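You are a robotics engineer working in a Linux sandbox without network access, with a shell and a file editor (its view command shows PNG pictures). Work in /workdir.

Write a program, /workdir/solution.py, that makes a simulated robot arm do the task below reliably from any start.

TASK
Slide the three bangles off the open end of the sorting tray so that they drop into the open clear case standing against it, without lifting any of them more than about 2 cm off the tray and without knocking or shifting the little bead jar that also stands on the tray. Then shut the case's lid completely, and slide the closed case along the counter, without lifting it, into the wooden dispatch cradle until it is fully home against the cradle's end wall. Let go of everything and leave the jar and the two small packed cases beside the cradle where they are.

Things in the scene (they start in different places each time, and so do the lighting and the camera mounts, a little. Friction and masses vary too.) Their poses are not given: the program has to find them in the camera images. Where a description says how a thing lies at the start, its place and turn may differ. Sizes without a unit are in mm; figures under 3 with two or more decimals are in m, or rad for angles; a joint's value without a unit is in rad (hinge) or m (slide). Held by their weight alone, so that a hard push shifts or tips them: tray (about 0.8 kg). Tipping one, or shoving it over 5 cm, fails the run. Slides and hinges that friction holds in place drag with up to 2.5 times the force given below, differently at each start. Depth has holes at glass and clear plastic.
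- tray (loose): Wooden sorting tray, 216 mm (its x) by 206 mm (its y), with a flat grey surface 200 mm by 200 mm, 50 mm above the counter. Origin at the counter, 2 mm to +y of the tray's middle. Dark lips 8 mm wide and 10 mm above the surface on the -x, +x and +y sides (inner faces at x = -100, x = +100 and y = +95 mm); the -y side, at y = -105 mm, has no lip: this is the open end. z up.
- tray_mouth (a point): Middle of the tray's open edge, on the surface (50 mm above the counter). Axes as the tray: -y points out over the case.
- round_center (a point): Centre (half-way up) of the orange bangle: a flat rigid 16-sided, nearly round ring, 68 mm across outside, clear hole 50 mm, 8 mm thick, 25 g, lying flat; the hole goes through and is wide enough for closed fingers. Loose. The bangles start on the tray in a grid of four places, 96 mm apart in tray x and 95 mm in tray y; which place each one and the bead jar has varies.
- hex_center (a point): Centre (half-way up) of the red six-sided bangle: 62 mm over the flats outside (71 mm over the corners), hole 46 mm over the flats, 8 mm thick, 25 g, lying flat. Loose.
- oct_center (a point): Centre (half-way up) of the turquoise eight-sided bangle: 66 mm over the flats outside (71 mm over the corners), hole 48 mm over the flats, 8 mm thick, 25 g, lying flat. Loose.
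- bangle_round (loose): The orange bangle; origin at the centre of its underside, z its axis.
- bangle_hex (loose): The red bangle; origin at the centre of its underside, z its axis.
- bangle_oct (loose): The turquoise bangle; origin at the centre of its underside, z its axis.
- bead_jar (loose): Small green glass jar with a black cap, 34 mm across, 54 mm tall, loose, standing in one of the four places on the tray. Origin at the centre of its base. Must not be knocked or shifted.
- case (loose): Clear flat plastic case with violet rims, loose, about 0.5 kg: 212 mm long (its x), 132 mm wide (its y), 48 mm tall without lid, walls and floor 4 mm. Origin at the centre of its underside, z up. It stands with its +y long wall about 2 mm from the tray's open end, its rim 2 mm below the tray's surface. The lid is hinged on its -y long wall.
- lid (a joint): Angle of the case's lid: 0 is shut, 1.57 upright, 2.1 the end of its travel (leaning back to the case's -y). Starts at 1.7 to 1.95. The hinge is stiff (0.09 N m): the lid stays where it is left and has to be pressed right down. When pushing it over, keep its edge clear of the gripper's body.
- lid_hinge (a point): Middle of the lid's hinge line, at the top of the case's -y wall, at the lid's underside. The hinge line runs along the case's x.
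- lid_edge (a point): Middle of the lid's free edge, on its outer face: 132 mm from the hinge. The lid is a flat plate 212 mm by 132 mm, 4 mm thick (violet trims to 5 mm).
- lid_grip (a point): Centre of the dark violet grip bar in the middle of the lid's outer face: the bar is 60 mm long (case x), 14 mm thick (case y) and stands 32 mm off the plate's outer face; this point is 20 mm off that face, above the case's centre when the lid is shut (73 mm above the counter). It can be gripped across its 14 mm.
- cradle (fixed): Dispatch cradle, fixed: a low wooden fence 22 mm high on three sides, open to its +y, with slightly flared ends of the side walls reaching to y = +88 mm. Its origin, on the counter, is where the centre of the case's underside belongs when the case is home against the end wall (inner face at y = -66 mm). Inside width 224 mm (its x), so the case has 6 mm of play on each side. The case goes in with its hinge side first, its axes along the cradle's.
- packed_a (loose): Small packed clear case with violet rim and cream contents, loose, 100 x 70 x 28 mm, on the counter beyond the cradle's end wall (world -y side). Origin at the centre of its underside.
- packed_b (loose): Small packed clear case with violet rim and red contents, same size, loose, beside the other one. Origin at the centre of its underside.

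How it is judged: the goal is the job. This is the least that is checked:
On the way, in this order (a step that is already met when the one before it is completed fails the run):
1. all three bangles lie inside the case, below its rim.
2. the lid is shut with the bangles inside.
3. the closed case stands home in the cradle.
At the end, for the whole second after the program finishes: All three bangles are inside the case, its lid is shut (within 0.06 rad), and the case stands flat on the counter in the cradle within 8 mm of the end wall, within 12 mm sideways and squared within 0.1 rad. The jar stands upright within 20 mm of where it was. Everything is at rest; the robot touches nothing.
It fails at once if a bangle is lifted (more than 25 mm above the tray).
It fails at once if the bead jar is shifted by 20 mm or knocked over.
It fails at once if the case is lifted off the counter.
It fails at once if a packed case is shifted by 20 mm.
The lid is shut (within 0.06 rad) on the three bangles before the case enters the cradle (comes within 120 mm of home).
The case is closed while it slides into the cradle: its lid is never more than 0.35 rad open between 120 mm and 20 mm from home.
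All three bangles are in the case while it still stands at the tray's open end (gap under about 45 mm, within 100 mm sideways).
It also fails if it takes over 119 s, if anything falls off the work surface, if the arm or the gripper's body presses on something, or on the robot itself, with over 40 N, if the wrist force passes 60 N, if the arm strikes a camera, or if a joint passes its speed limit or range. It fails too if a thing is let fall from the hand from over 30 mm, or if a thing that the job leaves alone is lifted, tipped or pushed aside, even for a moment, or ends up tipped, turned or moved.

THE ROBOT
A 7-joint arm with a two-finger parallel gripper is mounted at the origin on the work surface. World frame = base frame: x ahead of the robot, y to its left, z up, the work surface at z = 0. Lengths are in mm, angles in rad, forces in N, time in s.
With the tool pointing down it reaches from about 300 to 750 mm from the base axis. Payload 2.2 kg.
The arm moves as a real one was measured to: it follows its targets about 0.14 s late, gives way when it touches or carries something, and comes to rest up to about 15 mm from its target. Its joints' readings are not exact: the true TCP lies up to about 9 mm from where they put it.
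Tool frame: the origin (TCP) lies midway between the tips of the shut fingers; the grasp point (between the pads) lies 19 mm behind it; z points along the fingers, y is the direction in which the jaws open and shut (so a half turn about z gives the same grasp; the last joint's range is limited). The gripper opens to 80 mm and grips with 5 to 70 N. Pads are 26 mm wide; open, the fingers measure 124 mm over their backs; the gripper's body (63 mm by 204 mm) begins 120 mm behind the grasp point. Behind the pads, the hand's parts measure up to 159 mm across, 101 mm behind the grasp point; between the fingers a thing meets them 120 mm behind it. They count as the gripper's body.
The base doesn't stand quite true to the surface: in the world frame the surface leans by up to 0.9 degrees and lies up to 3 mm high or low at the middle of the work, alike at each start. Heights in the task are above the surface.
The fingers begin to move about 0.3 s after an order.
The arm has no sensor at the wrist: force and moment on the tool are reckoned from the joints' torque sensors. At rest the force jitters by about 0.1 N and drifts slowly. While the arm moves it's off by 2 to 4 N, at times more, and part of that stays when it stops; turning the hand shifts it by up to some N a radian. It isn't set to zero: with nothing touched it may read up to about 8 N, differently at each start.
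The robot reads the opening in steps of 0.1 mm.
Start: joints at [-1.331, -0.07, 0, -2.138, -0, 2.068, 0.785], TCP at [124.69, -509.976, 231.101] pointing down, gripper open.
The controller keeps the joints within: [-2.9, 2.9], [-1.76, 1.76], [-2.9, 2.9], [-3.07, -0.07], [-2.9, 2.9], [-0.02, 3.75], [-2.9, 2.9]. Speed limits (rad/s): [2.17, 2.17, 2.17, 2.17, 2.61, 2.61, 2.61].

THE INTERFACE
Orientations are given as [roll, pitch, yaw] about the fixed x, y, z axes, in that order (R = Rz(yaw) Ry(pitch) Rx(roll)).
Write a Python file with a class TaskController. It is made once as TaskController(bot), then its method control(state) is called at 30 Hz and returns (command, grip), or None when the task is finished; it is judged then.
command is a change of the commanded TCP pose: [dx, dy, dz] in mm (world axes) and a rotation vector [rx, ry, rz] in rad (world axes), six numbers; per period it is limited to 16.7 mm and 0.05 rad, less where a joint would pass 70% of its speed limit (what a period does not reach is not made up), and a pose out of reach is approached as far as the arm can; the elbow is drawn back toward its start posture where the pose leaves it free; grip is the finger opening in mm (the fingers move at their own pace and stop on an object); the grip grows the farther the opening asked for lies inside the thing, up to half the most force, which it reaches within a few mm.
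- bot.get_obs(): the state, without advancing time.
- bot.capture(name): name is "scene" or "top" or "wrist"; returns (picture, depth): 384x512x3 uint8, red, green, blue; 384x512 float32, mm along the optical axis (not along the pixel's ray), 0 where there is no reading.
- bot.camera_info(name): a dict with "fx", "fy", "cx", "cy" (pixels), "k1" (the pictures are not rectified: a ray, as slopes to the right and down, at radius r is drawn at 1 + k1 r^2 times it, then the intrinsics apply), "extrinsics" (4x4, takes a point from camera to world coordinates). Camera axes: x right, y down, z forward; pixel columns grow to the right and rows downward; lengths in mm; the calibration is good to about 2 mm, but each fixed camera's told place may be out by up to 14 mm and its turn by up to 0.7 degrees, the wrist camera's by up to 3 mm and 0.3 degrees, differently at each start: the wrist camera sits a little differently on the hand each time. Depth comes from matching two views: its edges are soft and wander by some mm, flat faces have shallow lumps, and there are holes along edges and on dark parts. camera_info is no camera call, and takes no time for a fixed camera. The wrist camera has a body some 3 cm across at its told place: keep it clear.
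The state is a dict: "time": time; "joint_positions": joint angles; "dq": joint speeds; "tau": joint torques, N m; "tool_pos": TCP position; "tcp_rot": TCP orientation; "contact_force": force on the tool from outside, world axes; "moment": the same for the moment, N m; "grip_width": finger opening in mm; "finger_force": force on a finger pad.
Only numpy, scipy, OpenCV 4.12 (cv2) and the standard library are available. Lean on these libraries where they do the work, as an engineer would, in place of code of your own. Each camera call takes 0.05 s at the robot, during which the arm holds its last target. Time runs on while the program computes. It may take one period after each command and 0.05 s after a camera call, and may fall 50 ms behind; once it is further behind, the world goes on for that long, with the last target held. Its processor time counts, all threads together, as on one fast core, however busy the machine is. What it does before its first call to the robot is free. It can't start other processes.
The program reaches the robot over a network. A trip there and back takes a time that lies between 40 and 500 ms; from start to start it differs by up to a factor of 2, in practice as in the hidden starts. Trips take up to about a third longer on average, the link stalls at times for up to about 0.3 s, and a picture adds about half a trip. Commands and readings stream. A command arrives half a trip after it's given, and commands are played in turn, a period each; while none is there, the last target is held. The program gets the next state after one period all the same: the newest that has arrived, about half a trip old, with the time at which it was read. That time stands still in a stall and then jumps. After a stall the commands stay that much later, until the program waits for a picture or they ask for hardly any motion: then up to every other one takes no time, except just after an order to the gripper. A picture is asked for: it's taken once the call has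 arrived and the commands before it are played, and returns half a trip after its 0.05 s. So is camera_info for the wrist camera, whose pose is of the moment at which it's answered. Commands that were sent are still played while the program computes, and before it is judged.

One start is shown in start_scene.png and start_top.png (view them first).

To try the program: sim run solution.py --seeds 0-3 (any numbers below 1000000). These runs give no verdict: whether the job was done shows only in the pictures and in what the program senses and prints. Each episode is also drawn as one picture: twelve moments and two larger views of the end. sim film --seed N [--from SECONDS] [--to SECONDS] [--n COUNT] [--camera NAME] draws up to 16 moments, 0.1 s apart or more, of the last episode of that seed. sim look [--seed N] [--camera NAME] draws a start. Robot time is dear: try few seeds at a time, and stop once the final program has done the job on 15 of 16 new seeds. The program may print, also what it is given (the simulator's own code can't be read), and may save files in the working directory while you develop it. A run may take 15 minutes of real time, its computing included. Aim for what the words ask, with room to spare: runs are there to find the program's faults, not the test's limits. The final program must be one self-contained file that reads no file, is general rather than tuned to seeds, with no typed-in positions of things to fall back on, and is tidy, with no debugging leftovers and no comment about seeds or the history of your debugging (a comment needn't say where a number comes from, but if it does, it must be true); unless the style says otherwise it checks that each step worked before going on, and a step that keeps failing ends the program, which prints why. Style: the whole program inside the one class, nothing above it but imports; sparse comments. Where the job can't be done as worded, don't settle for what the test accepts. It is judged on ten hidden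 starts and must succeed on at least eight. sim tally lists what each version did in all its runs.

```bash
cd /workdir; ls -la; sim --help; nproc; python3 -V
```

View /workdir/start_scene.png

View /workdir/start_top.png

```text
total 540
drwxr-xr-x  3 agent agent   4096 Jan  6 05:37 .
drwxr-xr-x 23 root  root    4096 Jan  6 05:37 ..
drwxr-xr-x  2 agent agent   4096 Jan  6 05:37 pics
-rw-r--r--  1 agent agent 272343 Jan  1  1970 start_scene.png
-rw-r--r--  1 agent agent 262160 Jan  1  1970 start_top.png
usage: sim [-h] {run,look,film,tally} ...

positional arguments:
  {run,look,film,tally}

options:
  -h, --help            show this help message and exit
4
Python 3.13.15
```

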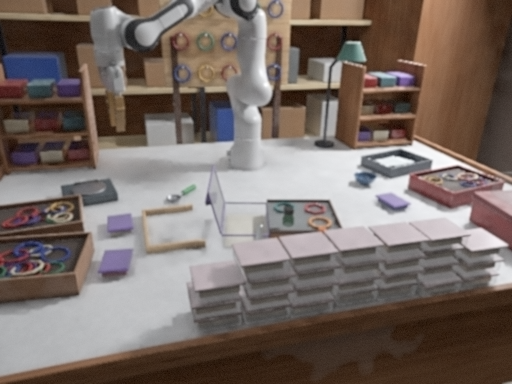

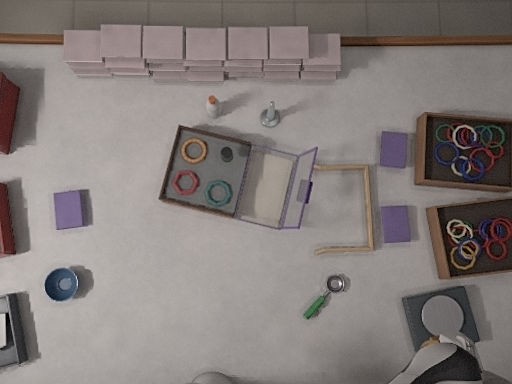

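```bash
cd /workdir; for c in run look film tally; do sim $c -h; done; ls pics; python3 -c "import matplotlib; print(matplotlib.__version__)"; python3 -c "import cv2,scipy,numpy;print(cv2.__version__,scipy.__version__,numpy.__version__)"; for s in 0 1 2 3 4 5; do sim look --seed $s --camera top; done
```

```text
usage: sim run [-h] [--seeds SEEDS] [--film] program

positional arguments:
  program

options:
  -h, --help     show this help message and exit
  --seeds SEEDS
  --film
usage: sim look [-h] [--seed SEED] [--camera CAMERA]

options:
  -h, --help       show this help message and exit
  --seed SEED
  --camera CAMERA
usage: sim film [-h] [--seed SEED] [--from START] [--to STOP] [--n N]
                [--camera CAMERA]

options:
  -h, --help       show this help message and exit
  --seed SEED
  --from START
  --to STOP
  --n N
  --camera CAMERA
usage: sim tally [-h] [program]

positional arguments:
  program

options:
  -h, --help  show this help message and exit
4.12.0 1.16.1 2.3.5
picture: /workdir/pics/look_1.png
picture: /workdir/pics/look_2.png
picture: /workdir/pics/look_3.png
picture: /workdir/pics/look_4.png
picture: /workdir/pics/look_5.png
picture: /workdir/pics/look_6.png
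Traceback (most recent call last):
  File "<string>", line 1, in <module>
    import matplotlib; print(matplotlib.__version__)
    ^^^^^^^^^^^^^^^^^
ModuleNotFoundError: No module named 'matplotlib'
```

```bash
cd /workdir; python3 -c "
import cv2,numpy as np
I=[cv2.imread(f'pics/look_{i}.png') for i in range(1,7)];print(I[0].shape)
cv2.imwrite('m.png',np.vstack([np.hstack(I[:3]),np.hstack(I[3:])]))
cv2.imwrite('m2.png',cv2.resize(cv2.imread('start_top.png')[80:300,140:430],None,fx=4,fy=4,interpolation=cv2.INTER_CUBIC))"
```

View /workdir/m.png

View /workdir/m2.png

```text
(384, 512, 3)
```

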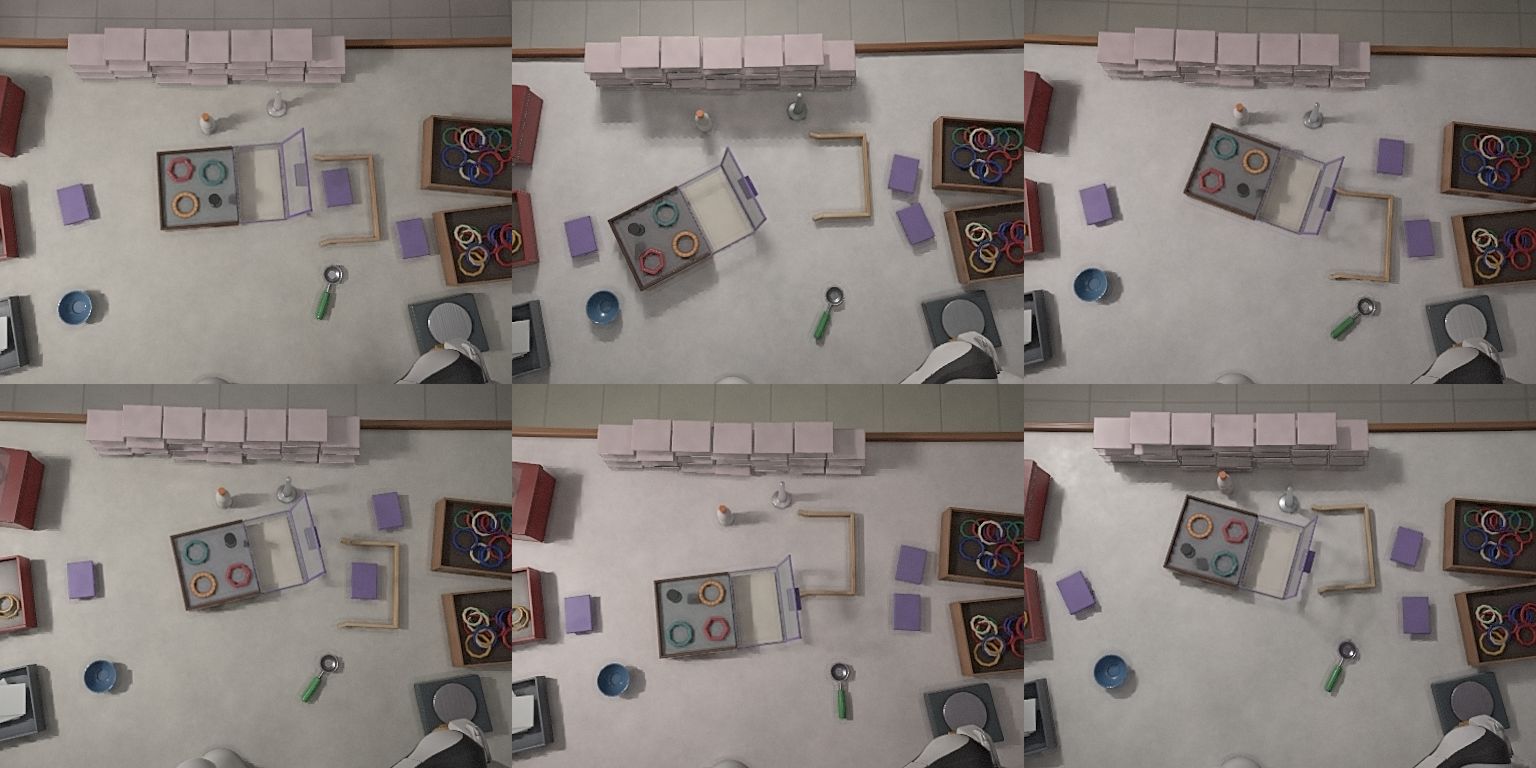

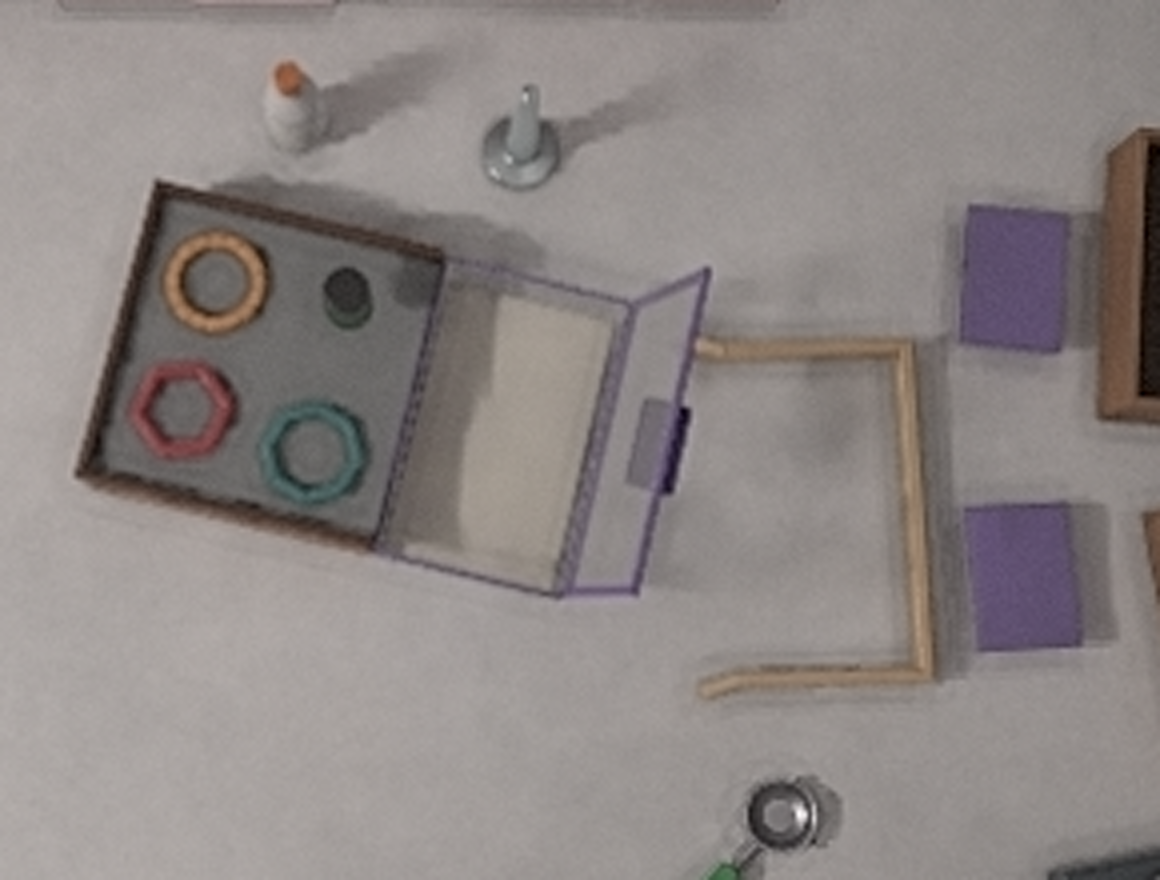

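```bash
cd /workdir; sim look --seed 0 --camera scene;  sim look --seed 3 --camera scene; sim look --seed 0 --camera wrist; sim look --seed 1; for s in $(seq 6 29); do sim look --seed $s --camera top; done; ls pics
```

```text
picture: /workdir/pics/look_7.png
picture: /workdir/pics/look_8.png
picture: /workdir/pics/look_9.png
picture: /workdir/pics/look_10.png
picture: /workdir/pics/look_11.png
picture: /workdir/pics/look_12.png
picture: /workdir/pics/look_13.png
picture: /workdir/pics/look_14.png
picture: /workdir/pics/look_15.png
picture: /workdir/pics/look_16.png
picture: /workdir/pics/look_17.png
picture: /workdir/pics/look_18.png
picture: /workdir/pics/look_19.png
picture: /workdir/pics/look_20.png
picture: /workdir/pics/look_21.png
picture: /workdir/pics/look_22.png
picture: /workdir/pics/look_23.png
picture: /workdir/pics/look_24.png
picture: /workdir/pics/look_25.png
picture: /workdir/pics/look_26.png
picture: /workdir/pics/look_27.png
picture: /workdir/pics/look_28.png
picture: /workdir/pics/look_29.png
picture: /workdir/pics/look_30.png
picture: /workdir/pics/look_31.png
picture: /workdir/pics/look_32.png
picture: /workdir/pics/look_33.png
picture: /workdir/pics/look_34.png
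look_1.png
look_10.png
look_11.png
look_12.png
look_13.png
look_14.png
look_15.png
look_16.png
look_17.png
look_18.png
look_19.png
look_2.png
look_20.png
look_21.png
look_22.png
look_23.png
look_24.png
look_25.png
look_26.png
look_27.png
look_28.png
look_29.png
look_3.png
look_30.png
look_31.png
look_32.png
look_33.png
look_34.png
look_4.png
look_5.png
look_6.png
look_7.png
look_8.png
look_9.png
```

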